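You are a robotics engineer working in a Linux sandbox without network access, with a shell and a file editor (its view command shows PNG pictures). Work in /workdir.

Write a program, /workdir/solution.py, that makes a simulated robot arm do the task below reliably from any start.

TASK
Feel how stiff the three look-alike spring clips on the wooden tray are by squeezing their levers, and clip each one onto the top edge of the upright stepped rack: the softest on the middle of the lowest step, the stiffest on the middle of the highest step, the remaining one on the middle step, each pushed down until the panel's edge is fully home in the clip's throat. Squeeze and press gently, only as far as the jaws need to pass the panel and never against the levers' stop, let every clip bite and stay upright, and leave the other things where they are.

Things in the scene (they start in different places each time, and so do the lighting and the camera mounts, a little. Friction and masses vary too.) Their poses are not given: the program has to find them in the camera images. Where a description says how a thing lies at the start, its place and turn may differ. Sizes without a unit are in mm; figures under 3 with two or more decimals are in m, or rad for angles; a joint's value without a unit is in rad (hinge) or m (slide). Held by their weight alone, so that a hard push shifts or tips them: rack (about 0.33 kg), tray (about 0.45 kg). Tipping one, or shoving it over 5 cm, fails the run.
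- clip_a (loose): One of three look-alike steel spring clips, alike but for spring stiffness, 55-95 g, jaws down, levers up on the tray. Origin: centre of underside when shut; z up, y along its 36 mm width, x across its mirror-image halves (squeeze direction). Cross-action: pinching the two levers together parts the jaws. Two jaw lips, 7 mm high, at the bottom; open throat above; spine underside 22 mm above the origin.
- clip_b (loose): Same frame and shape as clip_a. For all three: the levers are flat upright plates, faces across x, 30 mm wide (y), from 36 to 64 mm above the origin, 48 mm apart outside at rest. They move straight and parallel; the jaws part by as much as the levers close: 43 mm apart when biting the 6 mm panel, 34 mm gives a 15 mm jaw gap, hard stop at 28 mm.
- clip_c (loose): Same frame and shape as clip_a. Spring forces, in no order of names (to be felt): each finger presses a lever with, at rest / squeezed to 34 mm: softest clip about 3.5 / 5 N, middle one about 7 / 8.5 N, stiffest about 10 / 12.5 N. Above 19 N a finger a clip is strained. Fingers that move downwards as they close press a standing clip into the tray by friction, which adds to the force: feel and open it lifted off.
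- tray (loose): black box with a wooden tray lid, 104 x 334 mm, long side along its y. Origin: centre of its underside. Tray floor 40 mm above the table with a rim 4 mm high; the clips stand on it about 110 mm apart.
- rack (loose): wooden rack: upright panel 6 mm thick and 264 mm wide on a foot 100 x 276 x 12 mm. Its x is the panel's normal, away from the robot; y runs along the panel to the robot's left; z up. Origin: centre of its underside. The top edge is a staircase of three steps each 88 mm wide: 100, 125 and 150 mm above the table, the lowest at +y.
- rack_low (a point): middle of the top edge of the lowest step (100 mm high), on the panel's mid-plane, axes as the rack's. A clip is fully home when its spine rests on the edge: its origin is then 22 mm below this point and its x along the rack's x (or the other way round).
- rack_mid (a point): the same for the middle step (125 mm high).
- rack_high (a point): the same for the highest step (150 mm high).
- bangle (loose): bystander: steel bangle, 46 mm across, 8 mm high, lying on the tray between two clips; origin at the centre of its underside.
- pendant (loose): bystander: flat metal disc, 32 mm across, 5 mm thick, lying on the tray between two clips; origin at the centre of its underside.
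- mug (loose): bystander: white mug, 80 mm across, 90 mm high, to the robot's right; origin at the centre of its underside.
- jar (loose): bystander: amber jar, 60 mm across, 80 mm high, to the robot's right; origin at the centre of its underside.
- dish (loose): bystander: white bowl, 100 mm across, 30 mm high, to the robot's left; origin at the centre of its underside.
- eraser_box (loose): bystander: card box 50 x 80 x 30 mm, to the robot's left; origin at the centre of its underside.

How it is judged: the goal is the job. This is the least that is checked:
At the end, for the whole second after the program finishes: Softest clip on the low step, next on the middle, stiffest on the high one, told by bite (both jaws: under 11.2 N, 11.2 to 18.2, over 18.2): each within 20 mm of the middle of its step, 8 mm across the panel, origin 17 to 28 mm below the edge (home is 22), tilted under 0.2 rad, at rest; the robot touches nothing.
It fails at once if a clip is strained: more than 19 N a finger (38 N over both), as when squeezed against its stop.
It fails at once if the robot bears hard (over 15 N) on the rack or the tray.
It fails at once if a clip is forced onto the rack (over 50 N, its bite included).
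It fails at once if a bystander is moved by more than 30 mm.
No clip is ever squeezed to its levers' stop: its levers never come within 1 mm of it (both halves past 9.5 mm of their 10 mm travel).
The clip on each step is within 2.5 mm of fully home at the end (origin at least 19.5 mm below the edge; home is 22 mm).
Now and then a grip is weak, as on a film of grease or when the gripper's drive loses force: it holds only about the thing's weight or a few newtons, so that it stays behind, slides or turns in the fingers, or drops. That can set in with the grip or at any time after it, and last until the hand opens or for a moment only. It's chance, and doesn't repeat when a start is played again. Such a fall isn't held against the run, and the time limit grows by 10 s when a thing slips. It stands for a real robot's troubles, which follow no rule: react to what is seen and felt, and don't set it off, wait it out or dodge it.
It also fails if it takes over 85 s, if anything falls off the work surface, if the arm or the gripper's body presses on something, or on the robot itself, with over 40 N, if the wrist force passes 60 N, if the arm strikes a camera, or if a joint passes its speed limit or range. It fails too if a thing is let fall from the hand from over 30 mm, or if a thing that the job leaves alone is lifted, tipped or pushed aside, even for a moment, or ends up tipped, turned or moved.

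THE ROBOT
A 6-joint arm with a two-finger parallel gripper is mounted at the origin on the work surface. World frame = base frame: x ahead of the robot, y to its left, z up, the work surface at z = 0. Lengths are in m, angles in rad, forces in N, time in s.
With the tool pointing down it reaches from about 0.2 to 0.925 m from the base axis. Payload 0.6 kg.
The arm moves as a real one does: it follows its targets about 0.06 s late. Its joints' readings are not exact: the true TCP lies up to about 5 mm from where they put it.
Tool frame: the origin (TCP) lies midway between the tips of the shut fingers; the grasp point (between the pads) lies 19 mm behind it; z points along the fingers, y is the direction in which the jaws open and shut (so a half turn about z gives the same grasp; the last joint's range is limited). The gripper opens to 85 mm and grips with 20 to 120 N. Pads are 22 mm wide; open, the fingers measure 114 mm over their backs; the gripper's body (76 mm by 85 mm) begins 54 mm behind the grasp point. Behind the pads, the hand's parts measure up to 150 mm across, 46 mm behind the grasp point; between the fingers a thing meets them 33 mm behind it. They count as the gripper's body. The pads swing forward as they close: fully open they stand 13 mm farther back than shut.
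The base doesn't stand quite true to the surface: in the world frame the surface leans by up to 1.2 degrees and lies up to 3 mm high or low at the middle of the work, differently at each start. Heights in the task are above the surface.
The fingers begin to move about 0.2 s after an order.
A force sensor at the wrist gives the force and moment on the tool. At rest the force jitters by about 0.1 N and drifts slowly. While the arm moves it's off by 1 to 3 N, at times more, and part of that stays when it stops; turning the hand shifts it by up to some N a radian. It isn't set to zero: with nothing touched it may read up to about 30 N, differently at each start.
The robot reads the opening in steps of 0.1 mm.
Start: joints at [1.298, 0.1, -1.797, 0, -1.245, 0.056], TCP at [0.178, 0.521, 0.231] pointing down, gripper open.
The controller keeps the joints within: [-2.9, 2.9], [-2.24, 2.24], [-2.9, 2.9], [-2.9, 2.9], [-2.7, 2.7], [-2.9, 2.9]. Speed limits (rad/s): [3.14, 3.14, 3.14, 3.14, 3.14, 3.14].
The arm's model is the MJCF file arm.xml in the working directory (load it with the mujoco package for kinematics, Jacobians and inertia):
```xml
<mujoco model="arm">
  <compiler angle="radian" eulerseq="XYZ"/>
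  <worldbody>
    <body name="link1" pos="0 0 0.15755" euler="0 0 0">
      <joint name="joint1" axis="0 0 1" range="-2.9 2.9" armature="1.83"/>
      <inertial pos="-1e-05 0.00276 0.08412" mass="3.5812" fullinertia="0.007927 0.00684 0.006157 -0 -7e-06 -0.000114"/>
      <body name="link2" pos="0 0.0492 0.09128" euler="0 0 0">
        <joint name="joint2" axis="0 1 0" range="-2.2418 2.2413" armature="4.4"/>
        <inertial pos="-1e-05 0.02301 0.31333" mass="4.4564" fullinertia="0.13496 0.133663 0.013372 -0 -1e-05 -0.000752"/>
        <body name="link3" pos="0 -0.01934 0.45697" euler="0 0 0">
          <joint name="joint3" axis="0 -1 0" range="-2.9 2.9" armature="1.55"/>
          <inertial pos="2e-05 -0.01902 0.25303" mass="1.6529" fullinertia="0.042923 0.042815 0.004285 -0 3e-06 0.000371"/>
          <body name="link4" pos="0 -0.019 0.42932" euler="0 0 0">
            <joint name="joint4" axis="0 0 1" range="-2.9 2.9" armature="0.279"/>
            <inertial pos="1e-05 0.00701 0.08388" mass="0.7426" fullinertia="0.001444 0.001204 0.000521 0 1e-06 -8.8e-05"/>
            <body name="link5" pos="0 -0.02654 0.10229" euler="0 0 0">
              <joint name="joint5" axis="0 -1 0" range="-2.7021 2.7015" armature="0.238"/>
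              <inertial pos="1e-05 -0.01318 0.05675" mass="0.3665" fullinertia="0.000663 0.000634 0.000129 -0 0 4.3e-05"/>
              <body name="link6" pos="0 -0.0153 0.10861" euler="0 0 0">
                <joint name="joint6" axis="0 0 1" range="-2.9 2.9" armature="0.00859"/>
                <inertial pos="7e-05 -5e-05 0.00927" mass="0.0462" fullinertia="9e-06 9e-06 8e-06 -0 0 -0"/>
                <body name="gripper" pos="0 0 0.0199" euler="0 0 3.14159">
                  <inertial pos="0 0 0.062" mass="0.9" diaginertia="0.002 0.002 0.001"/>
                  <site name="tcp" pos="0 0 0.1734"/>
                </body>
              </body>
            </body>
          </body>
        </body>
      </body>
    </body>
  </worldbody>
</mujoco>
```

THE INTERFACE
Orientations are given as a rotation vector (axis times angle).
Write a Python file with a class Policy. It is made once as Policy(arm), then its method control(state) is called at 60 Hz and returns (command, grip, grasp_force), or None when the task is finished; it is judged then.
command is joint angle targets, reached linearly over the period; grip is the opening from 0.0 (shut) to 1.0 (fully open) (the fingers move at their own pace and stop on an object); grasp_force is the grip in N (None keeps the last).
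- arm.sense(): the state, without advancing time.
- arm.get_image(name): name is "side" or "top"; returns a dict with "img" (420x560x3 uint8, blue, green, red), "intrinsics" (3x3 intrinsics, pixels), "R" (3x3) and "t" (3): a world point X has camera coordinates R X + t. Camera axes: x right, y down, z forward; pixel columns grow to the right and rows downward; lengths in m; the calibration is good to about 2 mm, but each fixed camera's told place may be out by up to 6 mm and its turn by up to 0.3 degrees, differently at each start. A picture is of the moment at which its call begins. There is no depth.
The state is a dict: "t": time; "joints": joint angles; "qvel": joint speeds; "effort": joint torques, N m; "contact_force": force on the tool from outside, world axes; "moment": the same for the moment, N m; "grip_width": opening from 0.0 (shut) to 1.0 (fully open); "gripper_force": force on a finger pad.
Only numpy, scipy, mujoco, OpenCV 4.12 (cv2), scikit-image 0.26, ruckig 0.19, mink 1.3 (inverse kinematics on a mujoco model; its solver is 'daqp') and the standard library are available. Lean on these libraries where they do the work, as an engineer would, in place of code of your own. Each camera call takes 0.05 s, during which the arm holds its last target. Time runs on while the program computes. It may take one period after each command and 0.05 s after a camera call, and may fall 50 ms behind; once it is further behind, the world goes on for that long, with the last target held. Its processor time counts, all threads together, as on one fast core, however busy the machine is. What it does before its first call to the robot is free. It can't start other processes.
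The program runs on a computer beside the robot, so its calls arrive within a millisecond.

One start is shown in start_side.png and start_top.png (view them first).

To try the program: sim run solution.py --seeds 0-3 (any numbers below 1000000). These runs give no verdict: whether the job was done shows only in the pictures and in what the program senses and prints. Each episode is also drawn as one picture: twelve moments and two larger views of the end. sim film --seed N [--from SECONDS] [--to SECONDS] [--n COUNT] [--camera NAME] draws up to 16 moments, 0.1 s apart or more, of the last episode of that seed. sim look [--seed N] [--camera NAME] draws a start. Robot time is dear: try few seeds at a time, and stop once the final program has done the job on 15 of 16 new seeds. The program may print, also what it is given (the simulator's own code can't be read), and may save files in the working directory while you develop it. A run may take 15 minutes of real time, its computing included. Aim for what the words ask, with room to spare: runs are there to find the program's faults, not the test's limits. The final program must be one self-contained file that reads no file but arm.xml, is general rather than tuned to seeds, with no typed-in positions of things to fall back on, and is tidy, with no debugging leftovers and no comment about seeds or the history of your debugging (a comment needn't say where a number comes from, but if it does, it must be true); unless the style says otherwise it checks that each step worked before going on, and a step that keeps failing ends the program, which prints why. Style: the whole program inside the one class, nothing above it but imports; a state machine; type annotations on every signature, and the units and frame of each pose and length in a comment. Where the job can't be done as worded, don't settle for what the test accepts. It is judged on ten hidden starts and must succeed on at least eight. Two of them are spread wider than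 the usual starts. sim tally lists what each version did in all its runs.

View /workdir/start_side.png

View /workdir/start_top.png

```bash
cd /workdir; ls -la; cat arm.xml | head -5; sim --help; which sim; nproc; python3 -V
```

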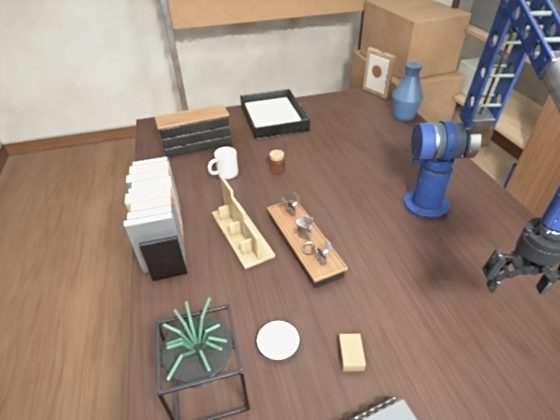

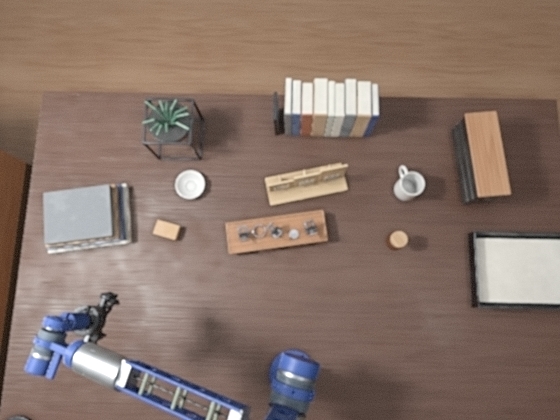

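```text
total 632
drwxr-xr-x  3 agent agent   4096 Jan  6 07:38 .
drwxr-xr-x 23 root  root    4096 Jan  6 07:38 ..
-rw-r--r--  1 agent agent   2065 Jan  1  1970 arm.xml
drwxr-xr-x  2 agent agent   4096 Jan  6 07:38 pics
-rw-r--r--  1 agent agent 310818 Jan  1  1970 start_side.png
-rw-r--r--  1 agent agent 318152 Jan  1  1970 start_top.png
<mujoco model="arm">
  <compiler angle="radian" eulerseq="XYZ"/>
  <worldbody>
    <body name="link1" pos="0 0 0.15755" euler="0 0 0">
      <joint name="joint1" axis="0 0 1" range="-2.9 2.9" armature="1.83"/>
usage: sim [-h] {run,look,film,tally} ...

positional arguments:
  {run,look,film,tally}

options:
  -h, --help            show this help message and exit
/bin/sim
4
Python 3.13.15
```

```bash
cd /workdir; sim run --help; sim look --help; sim film --help; sim tally --help; python3 -c "
import cv2
for n,b in (('side',(190,150,370,300)),('top',(200,140,380,275))):
    im=cv2.imread(f'start_{n}.png');print(im.shape)
    cv2.imwrite(f'/tmp/z{n}.png',cv2.resize(im[b[1]:b[3],b[0]:b[2]],None,fx=6,fy=6,interpolation=cv2.INTER_CUBIC))
"; python3 -c "import matplotlib; print('mpl')"; pip list 2>/dev/null
```

View /tmp/zside.png

View /tmp/ztop.png

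```text
usage: sim run [-h] [--seeds SEEDS] [--film] program

positional arguments:
  program

options:
  -h, --help     show this help message and exit
  --seeds SEEDS
  --film
usage: sim look [-h] [--seed SEED] [--camera CAMERA]

options:
  -h, --help       show this help message and exit
  --seed SEED
  --camera CAMERA
usage: sim film [-h] [--seed SEED] [--from START] [--to STOP] [--n N]
                [--camera CAMERA]

options:
  -h, --help       show this help message and exit
  --seed SEED
  --from START
  --to STOP
  --n N
  --camera CAMERA
usage: sim tally [-h] [program]

positional arguments:
  program

options:
  -h, --help  show this help message and exit
(420, 560, 3)
(420, 560, 3)
Traceback (most recent call last):
  File "<string>", line 1, in <module>
    import matplotlib; print('mpl')
    ^^^^^^^^^^^^^^^^^
ModuleNotFoundError: No module named 'matplotlib'
```

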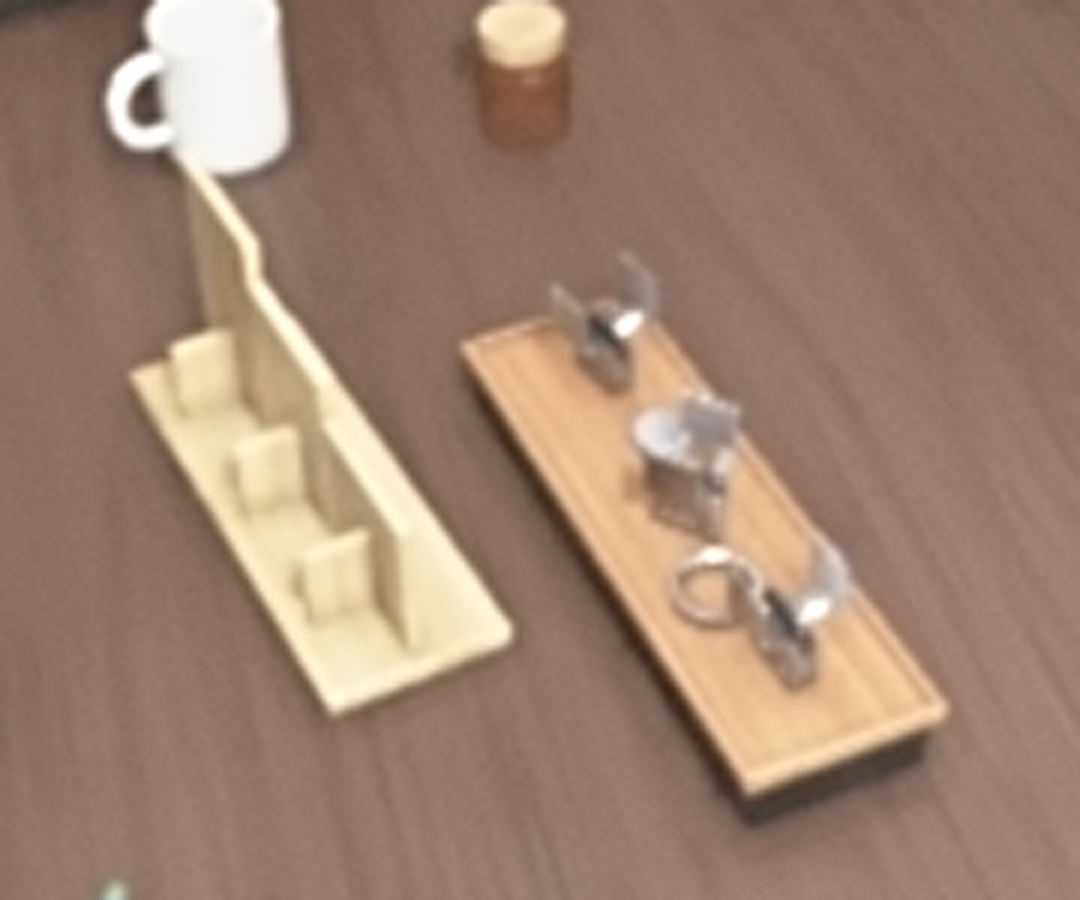

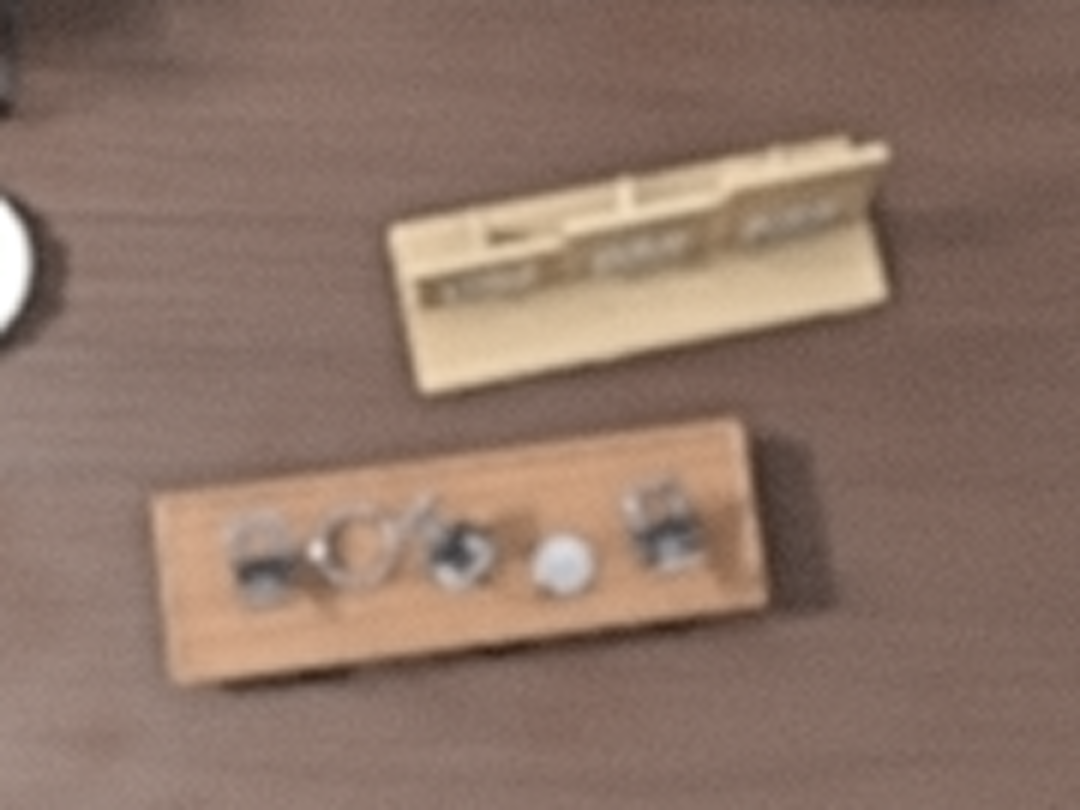

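```bash
cd /workdir; mkdir -p data dev; cat > dev/grab.py <<'E'
import numpy as np, pickle, os, time
class Policy:
    def __init__(s, arm):
        s.arm=arm
    def control(s, st):
        d={'st':st}
        for n in ('side','top'):
            d[n]=[s.arm.get_image(n) for i in range(4)]
        k=len(os.listdir('data'))
        name='data/g_%.4f.pkl'%(d['top'][0]['t'][0])
        pickle.dump(d,open(name,'wb'))
        print(name, st, s.arm.sense()['t'])
        for n in ('side','top'):
            i=d[n][0]; print(i['intrinsics'][0], -i['R'].T@i['t'], i['R'][2])
        return None
E
time sim run dev/grab.py --seeds 0-11; ls pics data
```

```text
seed 0: ran (1.7 s)
  peaks (forces smoothed over 0.04 s; joint_speed as a share of its limit): {'wrist_N': 0.02, 'joint_speed': 0.0}
  printed:
    data/g_0.0113.pkl {'t': 0.0, 'joints': array([ 1.29838586e+00,  1.00320457e-01, -1.79839266e+00,  6.93427033e-05,
           -1.24473101e+00,  5.63594853e-02]), 'qvel': array([ 0.001579  , -0.00105877, -0.00362336, -0.00127031, -0.00247767,
           -0.00035789]), 'effort': array([-2.35447494e-02, -1.72255871e+01,  1.38998751e+01, -4.57434824e-01,
           -1.37919705e-02,  3.44875826e-03]), 'contact_force': array([  3.14016596,   6.0910533 , -10.20606418]), 'moment': array([ 0.15382951, -0.19023013, -0.0654801 ]), 'gripper_force': 0.0, 'grip_width': 1.0005386416861828} 0.4
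    [384.82439249   0.         281.54466695] [0.74427974 0.84957825 0.85682689] [-0.17242134 -0.7377029  -0.65273679]
    [443.71129799   0.         286.88964849] [ 0.26873196 -0.00627788  1.53410087] [ 0.19146563  0.00860807 -0.98146157]
seed 1: ran (1.7 s)
  peaks (forces smoothed over 0.04 s; joint_speed as a share of its limit): {'wrist_N': 0.02, 'joint_speed': 0.0}
  printed:
    data/g_0.0450.pkl {'t': 0.0, 'joints': array([ 1.29841788e+00,  1.00326329e-01, -1.79842860e+00,  5.87949713e-05,
           -1.24473810e+00,  5.64095316e-02]), 'qvel': array([-0.00082255,  0.00059955, -0.00292943, -0.0002381 ,  0.00371242,
            0.00264012]), 'effort': array([-2.84761460e-01, -1.68565516e+01,  1.40097012e+01, -4.82019385e-01,
            2.65222161e-02,  8.04989178e-03]), 'contact_force': array([ 0.9224346 , -5.76709808, -2.63070104]), 'moment': array([-0.05912033,  0.02481277, -0.06496691]), 'gripper_force': 0.0, 'grip_width': 1.0005386416861828} 0.4
    [384.82439249   0.         281.54466695] [0.75774896 0.87433422 0.85475591] [-0.18456932 -0.74032934 -0.64641058]
    [443.71129799   0.         286.88964849] [0.2764538  0.02307711 1.55699954] [ 1.81718595e-01  5.22421895e-04 -9.83350436e-01]
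seed 2: ran (1.7 s)
  peaks (forces smoothed over 0.04 s; joint_speed as a share of its limit): {'wrist_N': 0.01, 'joint_speed': 0.0}
  printed:
    data/g_-0.0007.pkl {'t': 0.0, 'joints': array([ 1.29842750e+00,  9.98211889e-02, -1.79840434e+00,  6.52590870e-05,
           -1.24474385e+00,  5.64247807e-02]), 'qvel': array([-0.00098668, -0.00147099,  0.00152043,  0.00116011,  0.00360076,
           -0.00295056]), 'effort': array([ 3.93079885e-02, -1.94459032e+01,  1.38776379e+01, -4.51363029e-01,
           -1.92298723e-02, -6.21936711e-03]), 'contact_force': array([-0.23428452, -2.23024797, -8.74800831]), 'moment': array([ 0.07206892,  0.12176641, -0.03197542]), 'gripper_force': 0.0, 'grip_width': 1.0005386416861828} 0.4
    [384.82439249   0.         281.54466695] [0.73671203 0.8650184  0.89303566] [-0.14766394 -0.73028122 -0.66699678]
    [443.71129799   0.         286.88964849] [0.25664417 0.01671971 1.55642525] [ 0.19879696 -0.00583803 -0.98002331]
seed 3: ran (1.7 s)
  peaks (forces smoothed over 0.04 s; joint_speed as a share of its limit): {'wrist_N': 0.03, 'joint_speed': 0.0}
  printed:
    data/g_0.0204.pkl {'t': 0.0, 'joints': array([ 1.29839415e+00,  1.00335542e-01, -1.79842527e+00,  5.24377310e-05,
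           -1.24469985e+00,  5.63997255e-02]), 'qvel': array([-0.0016231 ,  0.00180209,  0.00049431,  0.00266088, -0.0004143 ,
           -0.00202608]), 'effort': array([ 3.26455844e-01, -1.72601936e+01,  1.38941834e+01, -4.08456334e-01,
           -9.35952885e-03, -1.25803777e-03]), 'contact_force': array([ 2.86294687, -0.03206351,  0.22722068]), 'moment': array([-0.00417979, -0.03680981, -0.01628678]), 'gripper_force': 0.0, 'grip_width': 1.0005386416861828} 0.4
    [384.82439249   0.         281.54466695] [0.70668301 0.87803486 0.85174382] [-0.1541285  -0.75988931 -0.63151614]
    [443.71129799   0.         286.88964849] [0.24428282 0.01257613 1.55088381] [ 0.19052688  0.01297062 -0.98159629]
seed 4: ran (1.7 s)
  peaks (forces smoothed over 0.04 s; joint_speed as a share of its limit): {'wrist_N': 0.02, 'joint_speed': 0.0}
  printed:
    data/g_-0.0167.pkl {'t': 0.0, 'joints': array([ 1.29841824e+00,  1.00326569e-01, -1.79842253e+00,  8.58560700e-05,
           -1.24473502e+00,  5.63982122e-02]), 'qvel': array([-0.00027523,  0.00090502, -0.00144757, -0.00160136, -0.00127353,
            0.00105255]), 'effort': array([-2.01184337e-01, -1.68470751e+01,  1.40108529e+01, -4.70505359e-01,
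            1.21272941e-02, -4.74056753e-03]), 'contact_force': array([-7.10192253, -0.57529473, -2.1589714 ]), 'moment': array([ 0.00751783,  0.22135489, -0.07270523]), 'gripper_force': 0.0, 'grip_width': 1.0005386416861828} 0.4
    [384.82439249   0.         281.54466695] [0.76945162 0.84933375 0.87129096] [-0.2106625  -0.7321485  -0.64774986]
    [443.71129799   0.         286.88964849] [0.27007455 0.01377076 1.56224144] [ 0.18725132  0.00846135 -0.9822756 ]
seed 5: ran (1.7 s)
  peaks (forces smoothed over 0.04 s; joint_speed as a share of its limit): {'wrist_N': 0.02, 'joint_speed': 0.0}
  printed:
    data/g_0.0182.pkl {'t': 0.0, 'joints': array([ 1.29841389e+00,  9.98010523e-02, -1.79711351e+00,  3.67846205e-05,
           -1.24471741e+00,  5.63742958e-02]), 'qvel': array([ 1.12097936e-03,  3.48129972e-03, -1.90894719e-03, -3.02803822e-03,
            1.23687017e-03, -3.45891305e-05]), 'effort': array([-3.15308557e-02, -1.95284658e+01,  1.46831224e+01, -4.52490326e-01,
           -2.99235375e-02,  3.99287516e-03]), 'contact_force': array([ 1.41698335, -7.17272016, -1.39411526]), 'moment': array([-0.43103683, -0.14415238,  0.29649996]), 'gripper_force': 0.0, 'grip_width': 1.0005386416861828} 0.4
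    [384.82439249   0.         281.54466695] [0.72690478 0.85510702 0.8783584 ] [-0.16458782 -0.73887448 -0.65343351]
    [443.71129799   0.         286.88964849] [0.26121919 0.00669217 1.54289024] [ 0.18836511  0.00166994 -0.98209765]
seed 6: ran (1.7 s)
  peaks (forces smoothed over 0.04 s; joint_speed as a share of its limit): {'wrist_N': 0.02, 'joint_speed': 0.0}
  printed:
    data/g_-0.0029.pkl {'t': 0.0, 'joints': array([ 1.29839569e+00,  1.00307984e-01, -1.79842486e+00,  6.49349825e-05,
           -1.24476107e+00,  5.64213382e-02]), 'qvel': array([-0.00195794,  0.00310989,  0.00057985, -0.00183079, -0.00020941,
            0.0008022 ]), 'effort': array([-2.57136641e-01, -1.69916806e+01,  1.39719572e+01, -4.69376601e-01,
            1.63779346e-02,  3.86497339e-03]), 'contact_force': array([-3.20250088,  8.0880069 ,  0.90494338]), 'moment': array([0.21194478, 0.07108614, 0.06685774]), 'gripper_force': 0.0, 'grip_width': 1.0005386416861828} 0.4
    [384.82439249   0.         281.54466695] [0.75639383 0.85663644 0.86049315] [-0.19687053 -0.74751442 -0.63440065]
    [443.71129799   0.         286.88964849] [0.30989193 0.00182948 1.55180806] [ 0.16558303  0.00158809 -0.98619457]
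seed 7: ran (1.7 s)
  peaks (forces smoothed over 0.04 s; joint_speed as a share of its limit): {'wrist_N': 0.03, 'joint_speed': 0.0}
  printed:
    data/g_-0.0224.pkl {'t': 0.0, 'joints': array([ 1.29838298e+00,  1.00344487e-01, -1.79841706e+00,  2.42575279e-05,
           -1.24471561e+00,  5.63804214e-02]), 'qvel': array([-0.00113507,  0.00028307, -0.00018732,  0.00029273,  0.00336087,
           -0.00186655]), 'effort': array([ 1.36319017e-01, -1.74171977e+01,  1.38408170e+01, -4.21622152e-01,
           -3.41850604e-02, -1.20034335e-02]), 'contact_force': array([ 1.69632916, -5.6836382 ,  0.63597719]), 'moment': array([-0.1165905 , -0.03794784,  0.00262567]), 'gripper_force': 0.0, 'grip_width': 1.0005386416861828} 0.4
    [384.82439249   0.         281.54466695] [0.71736388 0.84061329 0.88193845] [-0.16319179 -0.71384842 -0.68102046]
    [443.71129799   0.         286.88964849] [ 0.23310348 -0.01299518  1.53489777] [ 0.21157976  0.02917564 -0.97692517]
seed 8: ran (1.7 s)
  peaks (forces smoothed over 0.04 s; joint_speed as a share of its limit): {'wrist_N': 0.02, 'joint_speed': 0.0}
  printed:
    data/g_-0.0143.pkl {'t': 0.0, 'joints': array([ 1.29841080e+00,  9.98112351e-02, -1.79845910e+00,  8.07317840e-05,
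           -1.24471915e+00,  5.64271656e-02]), 'qvel': array([-0.00108269,  0.00096109,  0.0002256 , -0.00055989, -0.00044321,
            0.00109401]), 'effort': array([-1.22534719e-01, -1.90384810e+01,  1.39804058e+01, -4.46130361e-01,
            5.93946701e-03, -3.05239736e-03]), 'contact_force': array([-0.11207834,  0.32638875,  5.12114426]), 'moment': array([-0.05884681,  0.07436251, -0.00448226]), 'gripper_force': 0.0, 'grip_width': 1.0005386416861828} 0.4
    [384.82439249   0.         281.54466695] [0.76472842 0.86218706 0.88031637] [-0.19115659 -0.73617479 -0.64923481]
    [443.71129799   0.         286.88964849] [0.29343124 0.03241403 1.54991792] [ 0.17241005 -0.02150078 -0.98479058]
seed 9: ran (1.7 s)
  peaks (forces smoothed over 0.04 s; joint_speed as a share of its limit): {'wrist_N': 0.02, 'joint_speed': 0.0}
  printed:
    data/g_0.0293.pkl {'t': 0.0, 'joints': array([ 1.29843902e+00,  9.97967299e-02, -1.79839973e+00,  1.07482440e-04,
           -1.24476751e+00,  5.64120220e-02]), 'qvel': array([-0.00240668, -0.00120729, -0.00103314, -0.0001951 ,  0.00017586,
           -0.0017845 ]), 'effort': array([-2.31312475e-01, -1.88577044e+01,  1.40409049e+01, -4.80324553e-01,
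            1.96545067e-02,  1.13527196e-02]), 'contact_force': array([-3.17307154, -2.12414566, -4.54670438]), 'moment': array([ 0.05943513, -0.10108553,  0.00209423]), 'gripper_force': 0.0, 'grip_width': 1.0005386416861828} 0.4
    [384.82439249   0.         281.54466695] [0.76869637 0.88175812 0.8576714 ] [-0.17980172 -0.74201296 -0.64582359]
    [443.71129799   0.         286.88964849] [0.28202146 0.03181058 1.56005249] [ 0.18553218 -0.01125331 -0.98257375]
seed 10: ran (1.7 s)
  peaks (forces smoothed over 0.04 s; joint_speed as a share of its limit): {'wrist_N': 0.02, 'joint_speed': 0.0}
  printed:
    data/g_-0.0087.pkl {'t': 0.0, 'joints': array([ 1.29841564e+00,  9.98411867e-02, -1.79842141e+00,  8.68238945e-05,
           -1.24472188e+00,  5.63838693e-02]), 'qvel': array([ 0.00107668,  0.00100764,  0.00208522, -0.00118898,  0.00091596,
            0.00018024]), 'effort': array([-2.54169695e-01, -1.92033335e+01,  1.39391489e+01, -4.69961174e-01,
            1.21999458e-02,  3.44039785e-04]), 'contact_force': array([ 2.01935045, 10.52970154,  6.13637572]), 'moment': array([-0.40669553, -0.06798415,  0.2579853 ]), 'gripper_force': 0.0, 'grip_width': 1.0005386416861828} 0.4
    [384.82439249   0.         281.54466695] [0.77311518 0.87118931 0.88882831] [-0.18876837 -0.73275028 -0.65379165]
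    [443.71129799   0.         286.88964849] [ 3.08784279e-01 -2.16526617e-04  1.56754793e+00] [ 0.14736065  0.00288755 -0.98907861]
seed 11: ran (1.7 s)
  peaks (forces smoothed over 0.04 s; joint_speed as a share of its limit): {'wrist_N': 0.02, 'joint_speed': 0.0}
  printed:
    data/g_0.0334.pkl {'t': 0.0, 'joints': array([ 1.29841963e+00,  1.00321024e-01, -1.79845266e+00,  1.18128818e-05,
           -1.24472774e+00,  5.64253528e-02]), 'qvel': array([ 0.00135615, -0.00093414, -0.00279785, -0.00245486, -0.00081364,
           -0.00064475]), 'effort': array([  0.13435709, -16.90427765,  13.98446515,  -0.41843546,
             0.01910521,  -0.01830348]), 'contact_force': array([-4.74633022,  3.01909992, -3.61141962]), 'moment': array([-0.04728894, -0.02409487,  0.04647945]), 'gripper_force': 0.0, 'grip_width': 1.0005386416861828} 0.4
    [384.82439249   0.         281.54466695] [0.74386885 0.8627816  0.88087836] [-0.18876588 -0.72046671 -0.6673044 ]
    [443.71129799   0.         286.88964849] [0.24552681 0.02346856 1.55820651] [ 0.19812694  0.00420672 -0.98016734]
12 run
data:
g_-0.0007.pkl
g_-0.0029.pkl
g_-0.0087.pkl
g_-0.0143.pkl
g_-0.0167.pkl
g_-0.0224.pkl
g_0.0113.pkl
g_0.0182.pkl
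g_0.0204.pkl
g_0.0293.pkl
g_0.0334.pkl
g_0.0450.pkl

pics:

real	0m16.714s
user	0m0.033s
sys	0m0.000s
```

```bash
cd /workdir; i=0; for f in $(ls -tr data/g_*); do mv $f data/s$i.pkl; i=$((i+1)); done
cat > dev/v.py <<'E'
import pickle,cv2,numpy as np
def load(i):
    d=pickle.load(open(f'/workdir/data/s{i}.pkl','rb'));o={}
    for n in ('side','top'):
        c=dict(d[n][0]);c['img']=np.mean([x['img'] for x in d[n]],0).astype(np.float32);o[n]=c
    return o
def grid(L,w):
    while len(L)%w:L.append(L[0]*0)
    return np.clip(np.vstack([np.hstack(L[i:i+w]) for i in range(0,len(L),w)]),0,255).astype(np.uint8)
if __name__=='__main__':
    for n,b in (('side',(170,130,390,320)),('top',(180,130,400,300))):
        cv2.imwrite(f'/tmp/a{n}.png',grid([cv2.resize(load(i)[n]['img'][b[1]:b[3],b[0]:b[2]],None,fx=2.3,fy=2.3,interpolation=cv2.INTER_CUBIC) for i in range(12)],4))
    d=pickle.load(open(f'/workdir/data/s0.pkl','rb'))
    print(d['top'][0]['intrinsics'],d['side'][0]['intrinsics'],np.std(d['top'][0]['img'].astype(float)-d['top'][1]['img']))
E
python3 dev/v.py; sim look --seed 0; ls pics
```

View /tmp/aside.png

View /tmp/atop.png

```text
[[443.71129799   0.         286.88964849]
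 [  0.         443.71129799 210.12311717]
 [  0.           0.           1.        ]] [[384.82439249   0.         281.54466695]
 [  0.         384.82439249 211.58243784]
 [  0.           0.           1.        ]] 3.1221028006644307
picture: /workdir/pics/look_1.png
look_1.png
```

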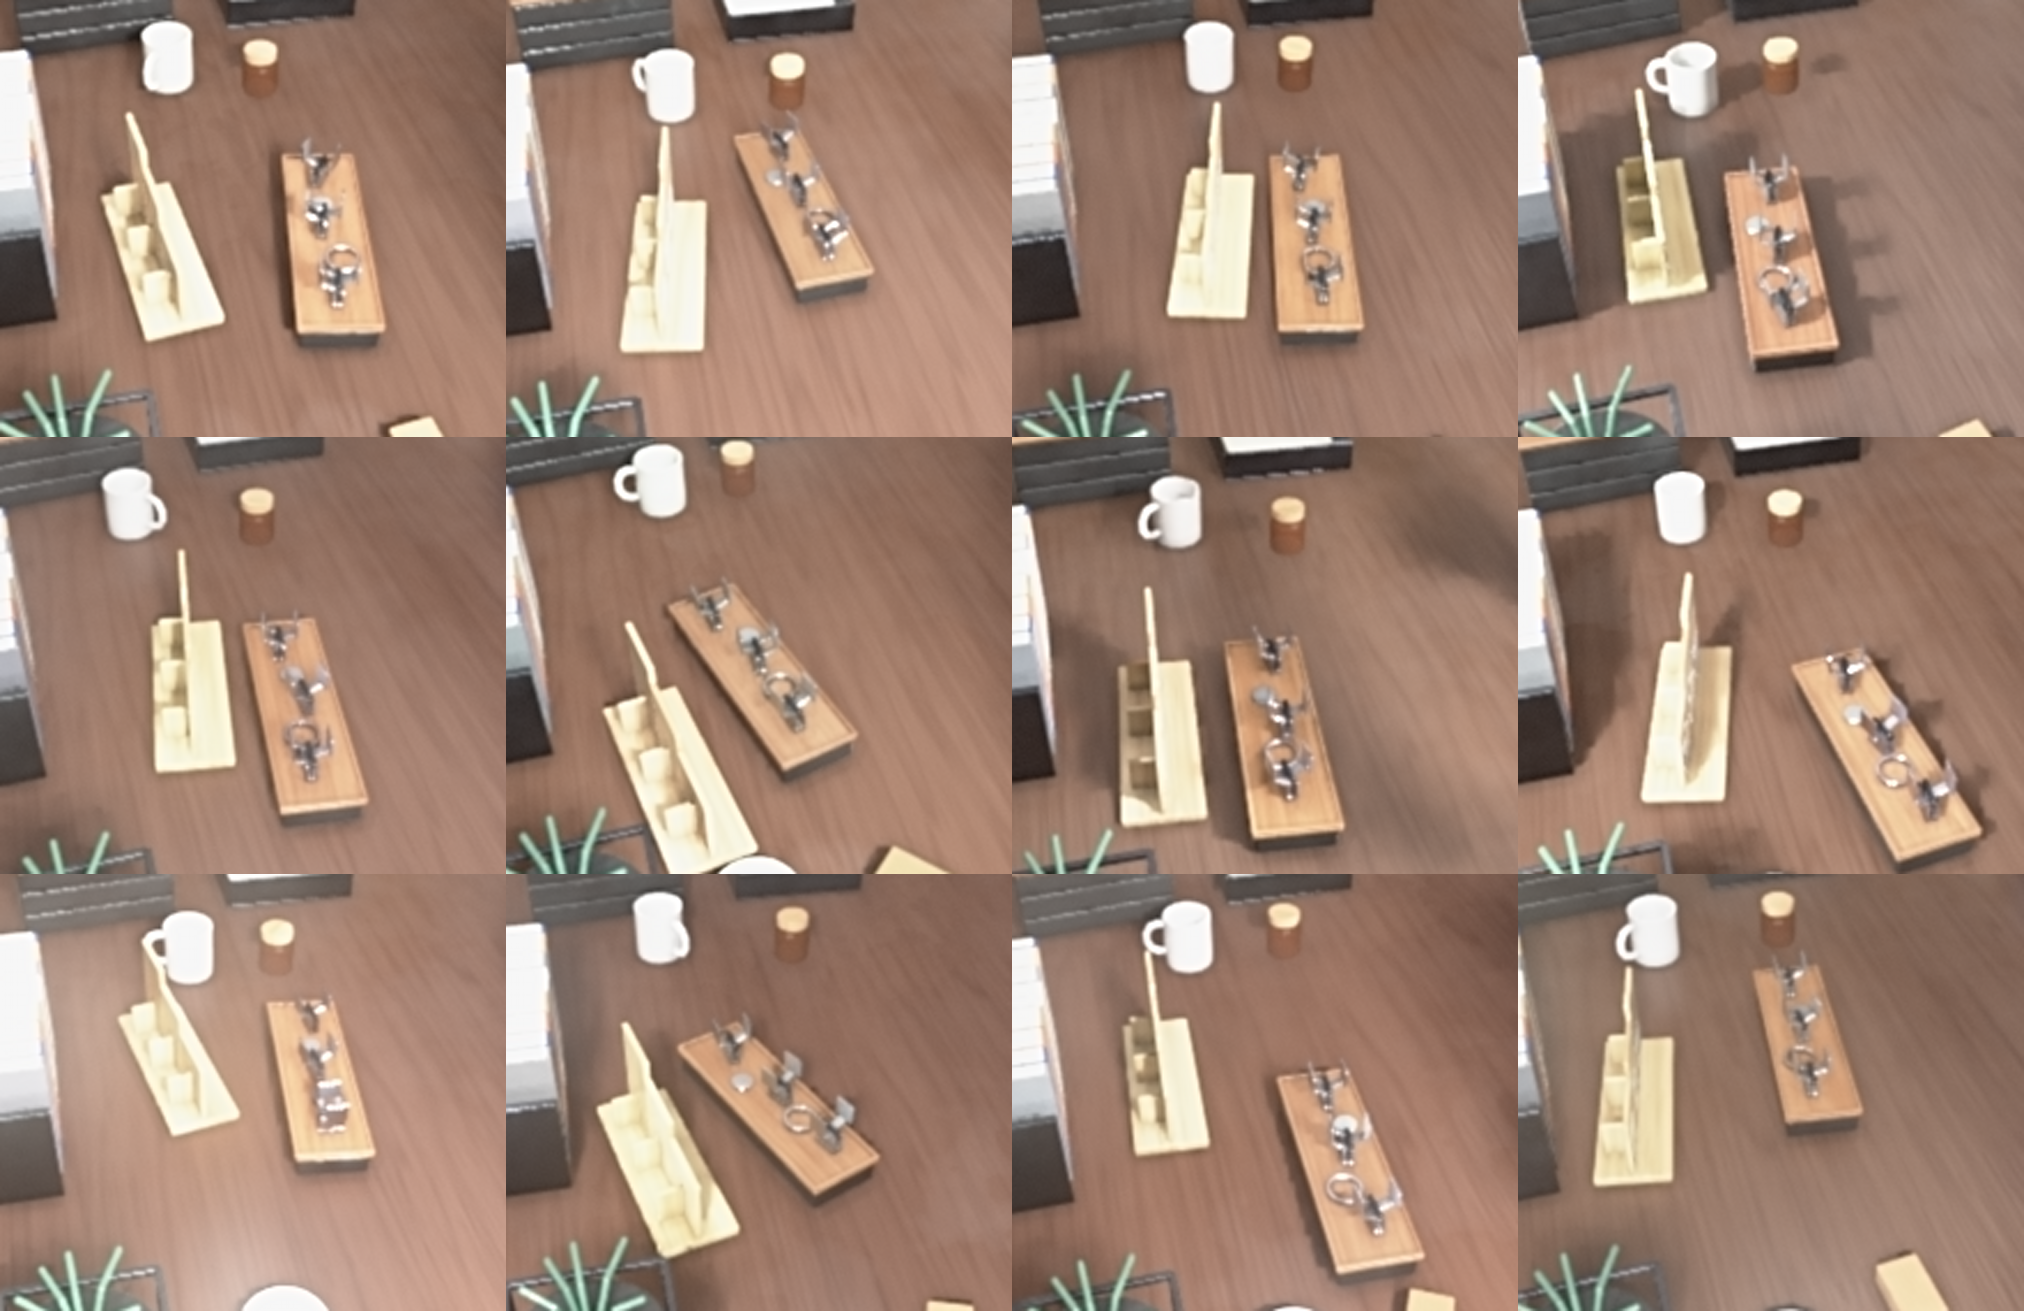

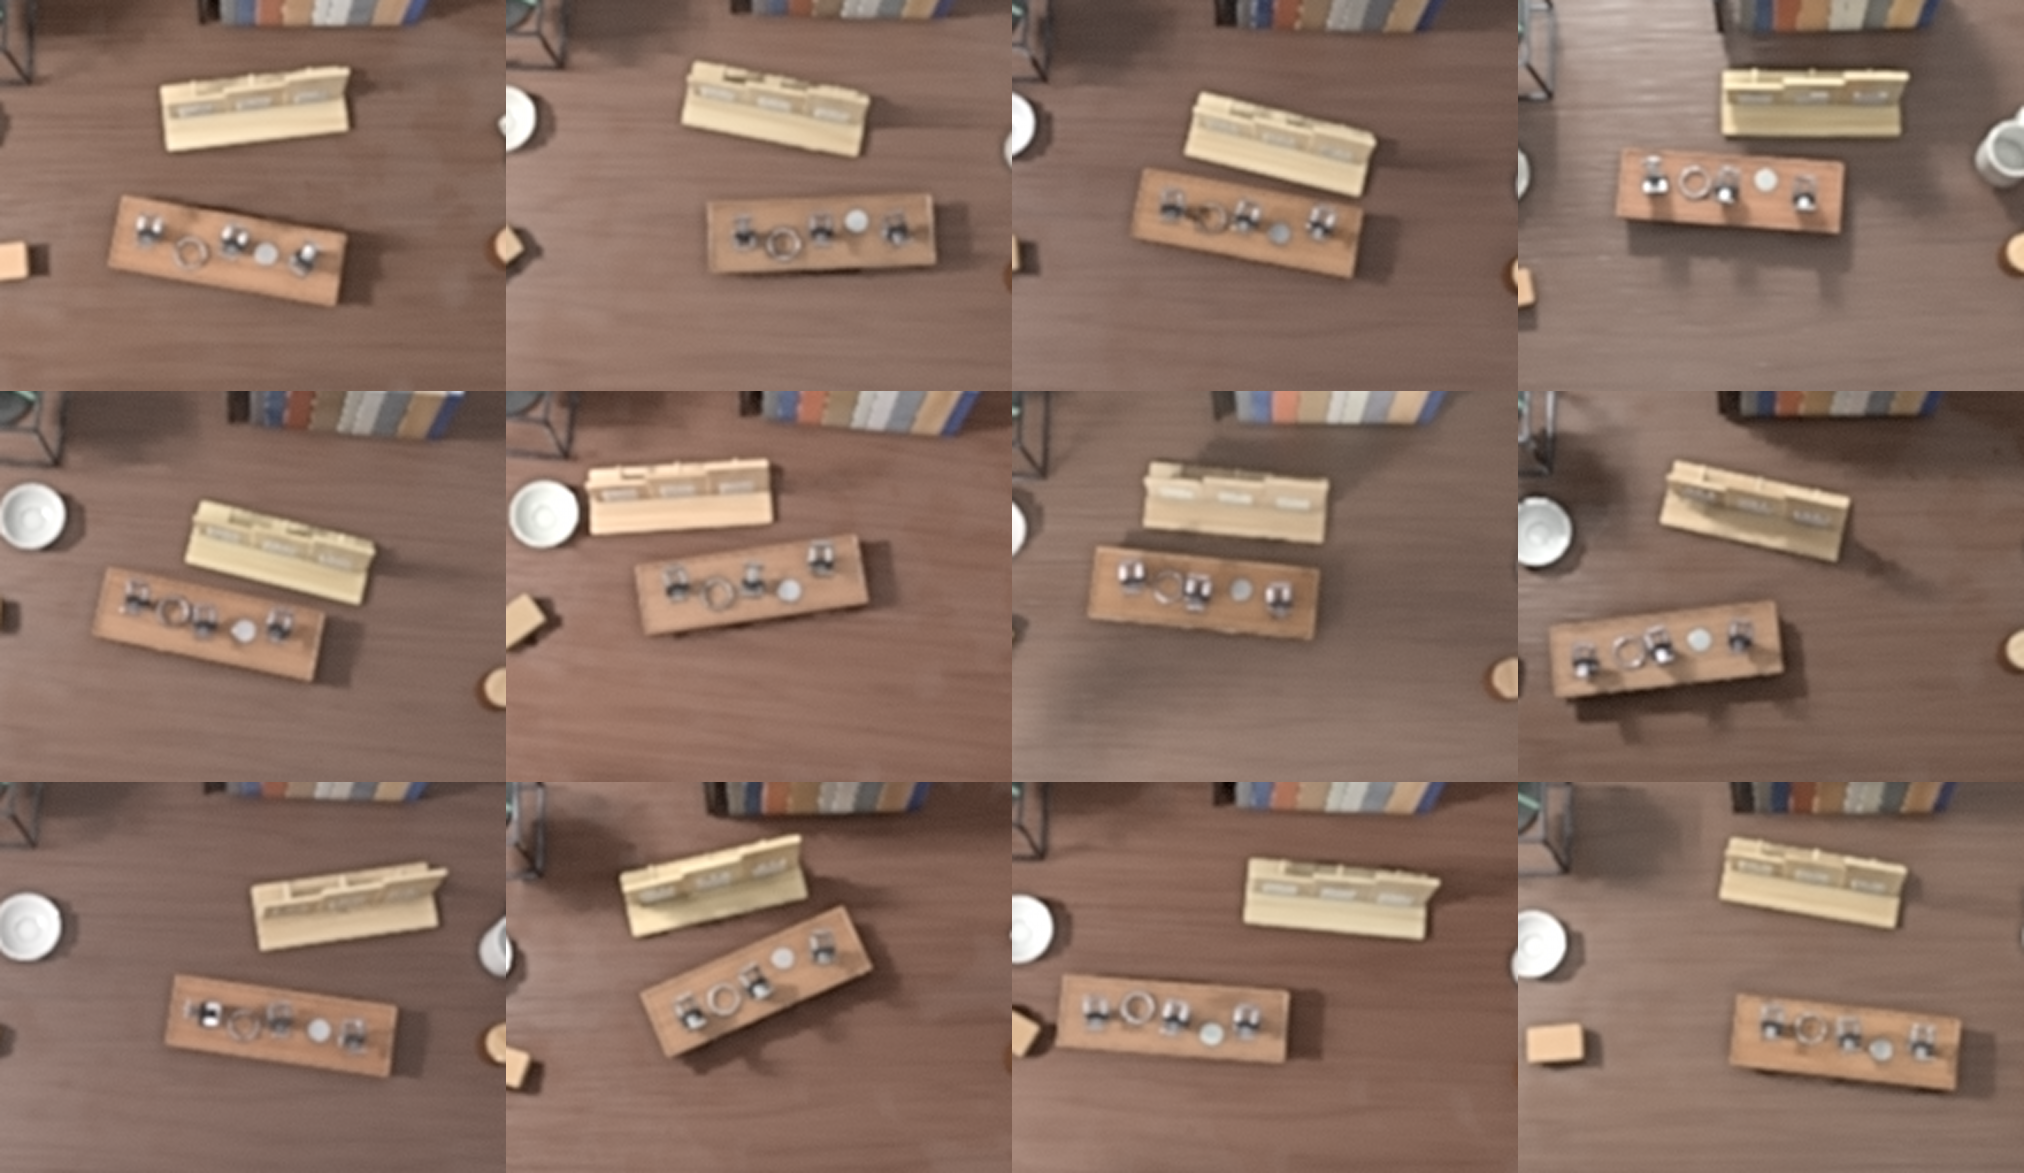

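View /workdir/pics/look_1.png

```bash
cd /workdir; sim look --seed 0 --camera foo; cat > dev/v2.py <<'E'
from v import *
L=[]
for i,b in ((9,(235,180)),(7,(280,215)),(3,(240,185)),(8,(265,175))):
    L.append(cv2.resize(load(i)['side']['img'][b[1]:b[1]+100,b[0]:b[0]+100],None,fx=9,fy=9,interpolation=cv2.INTER_LANCZOS4))
cv2.imwrite('/tmp/a.png',grid(L,2))
E
python3 dev/v2.py
```

View /tmp/a.png

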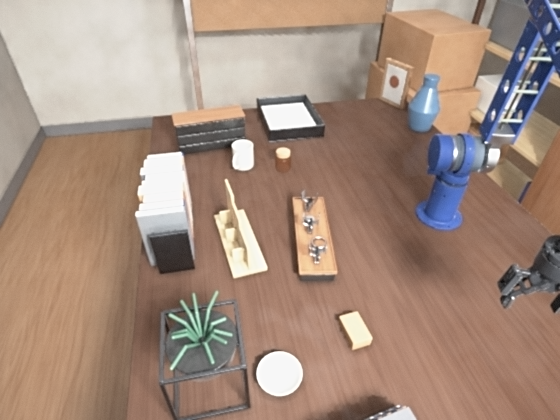

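```text
refused: cameras: side, top
```

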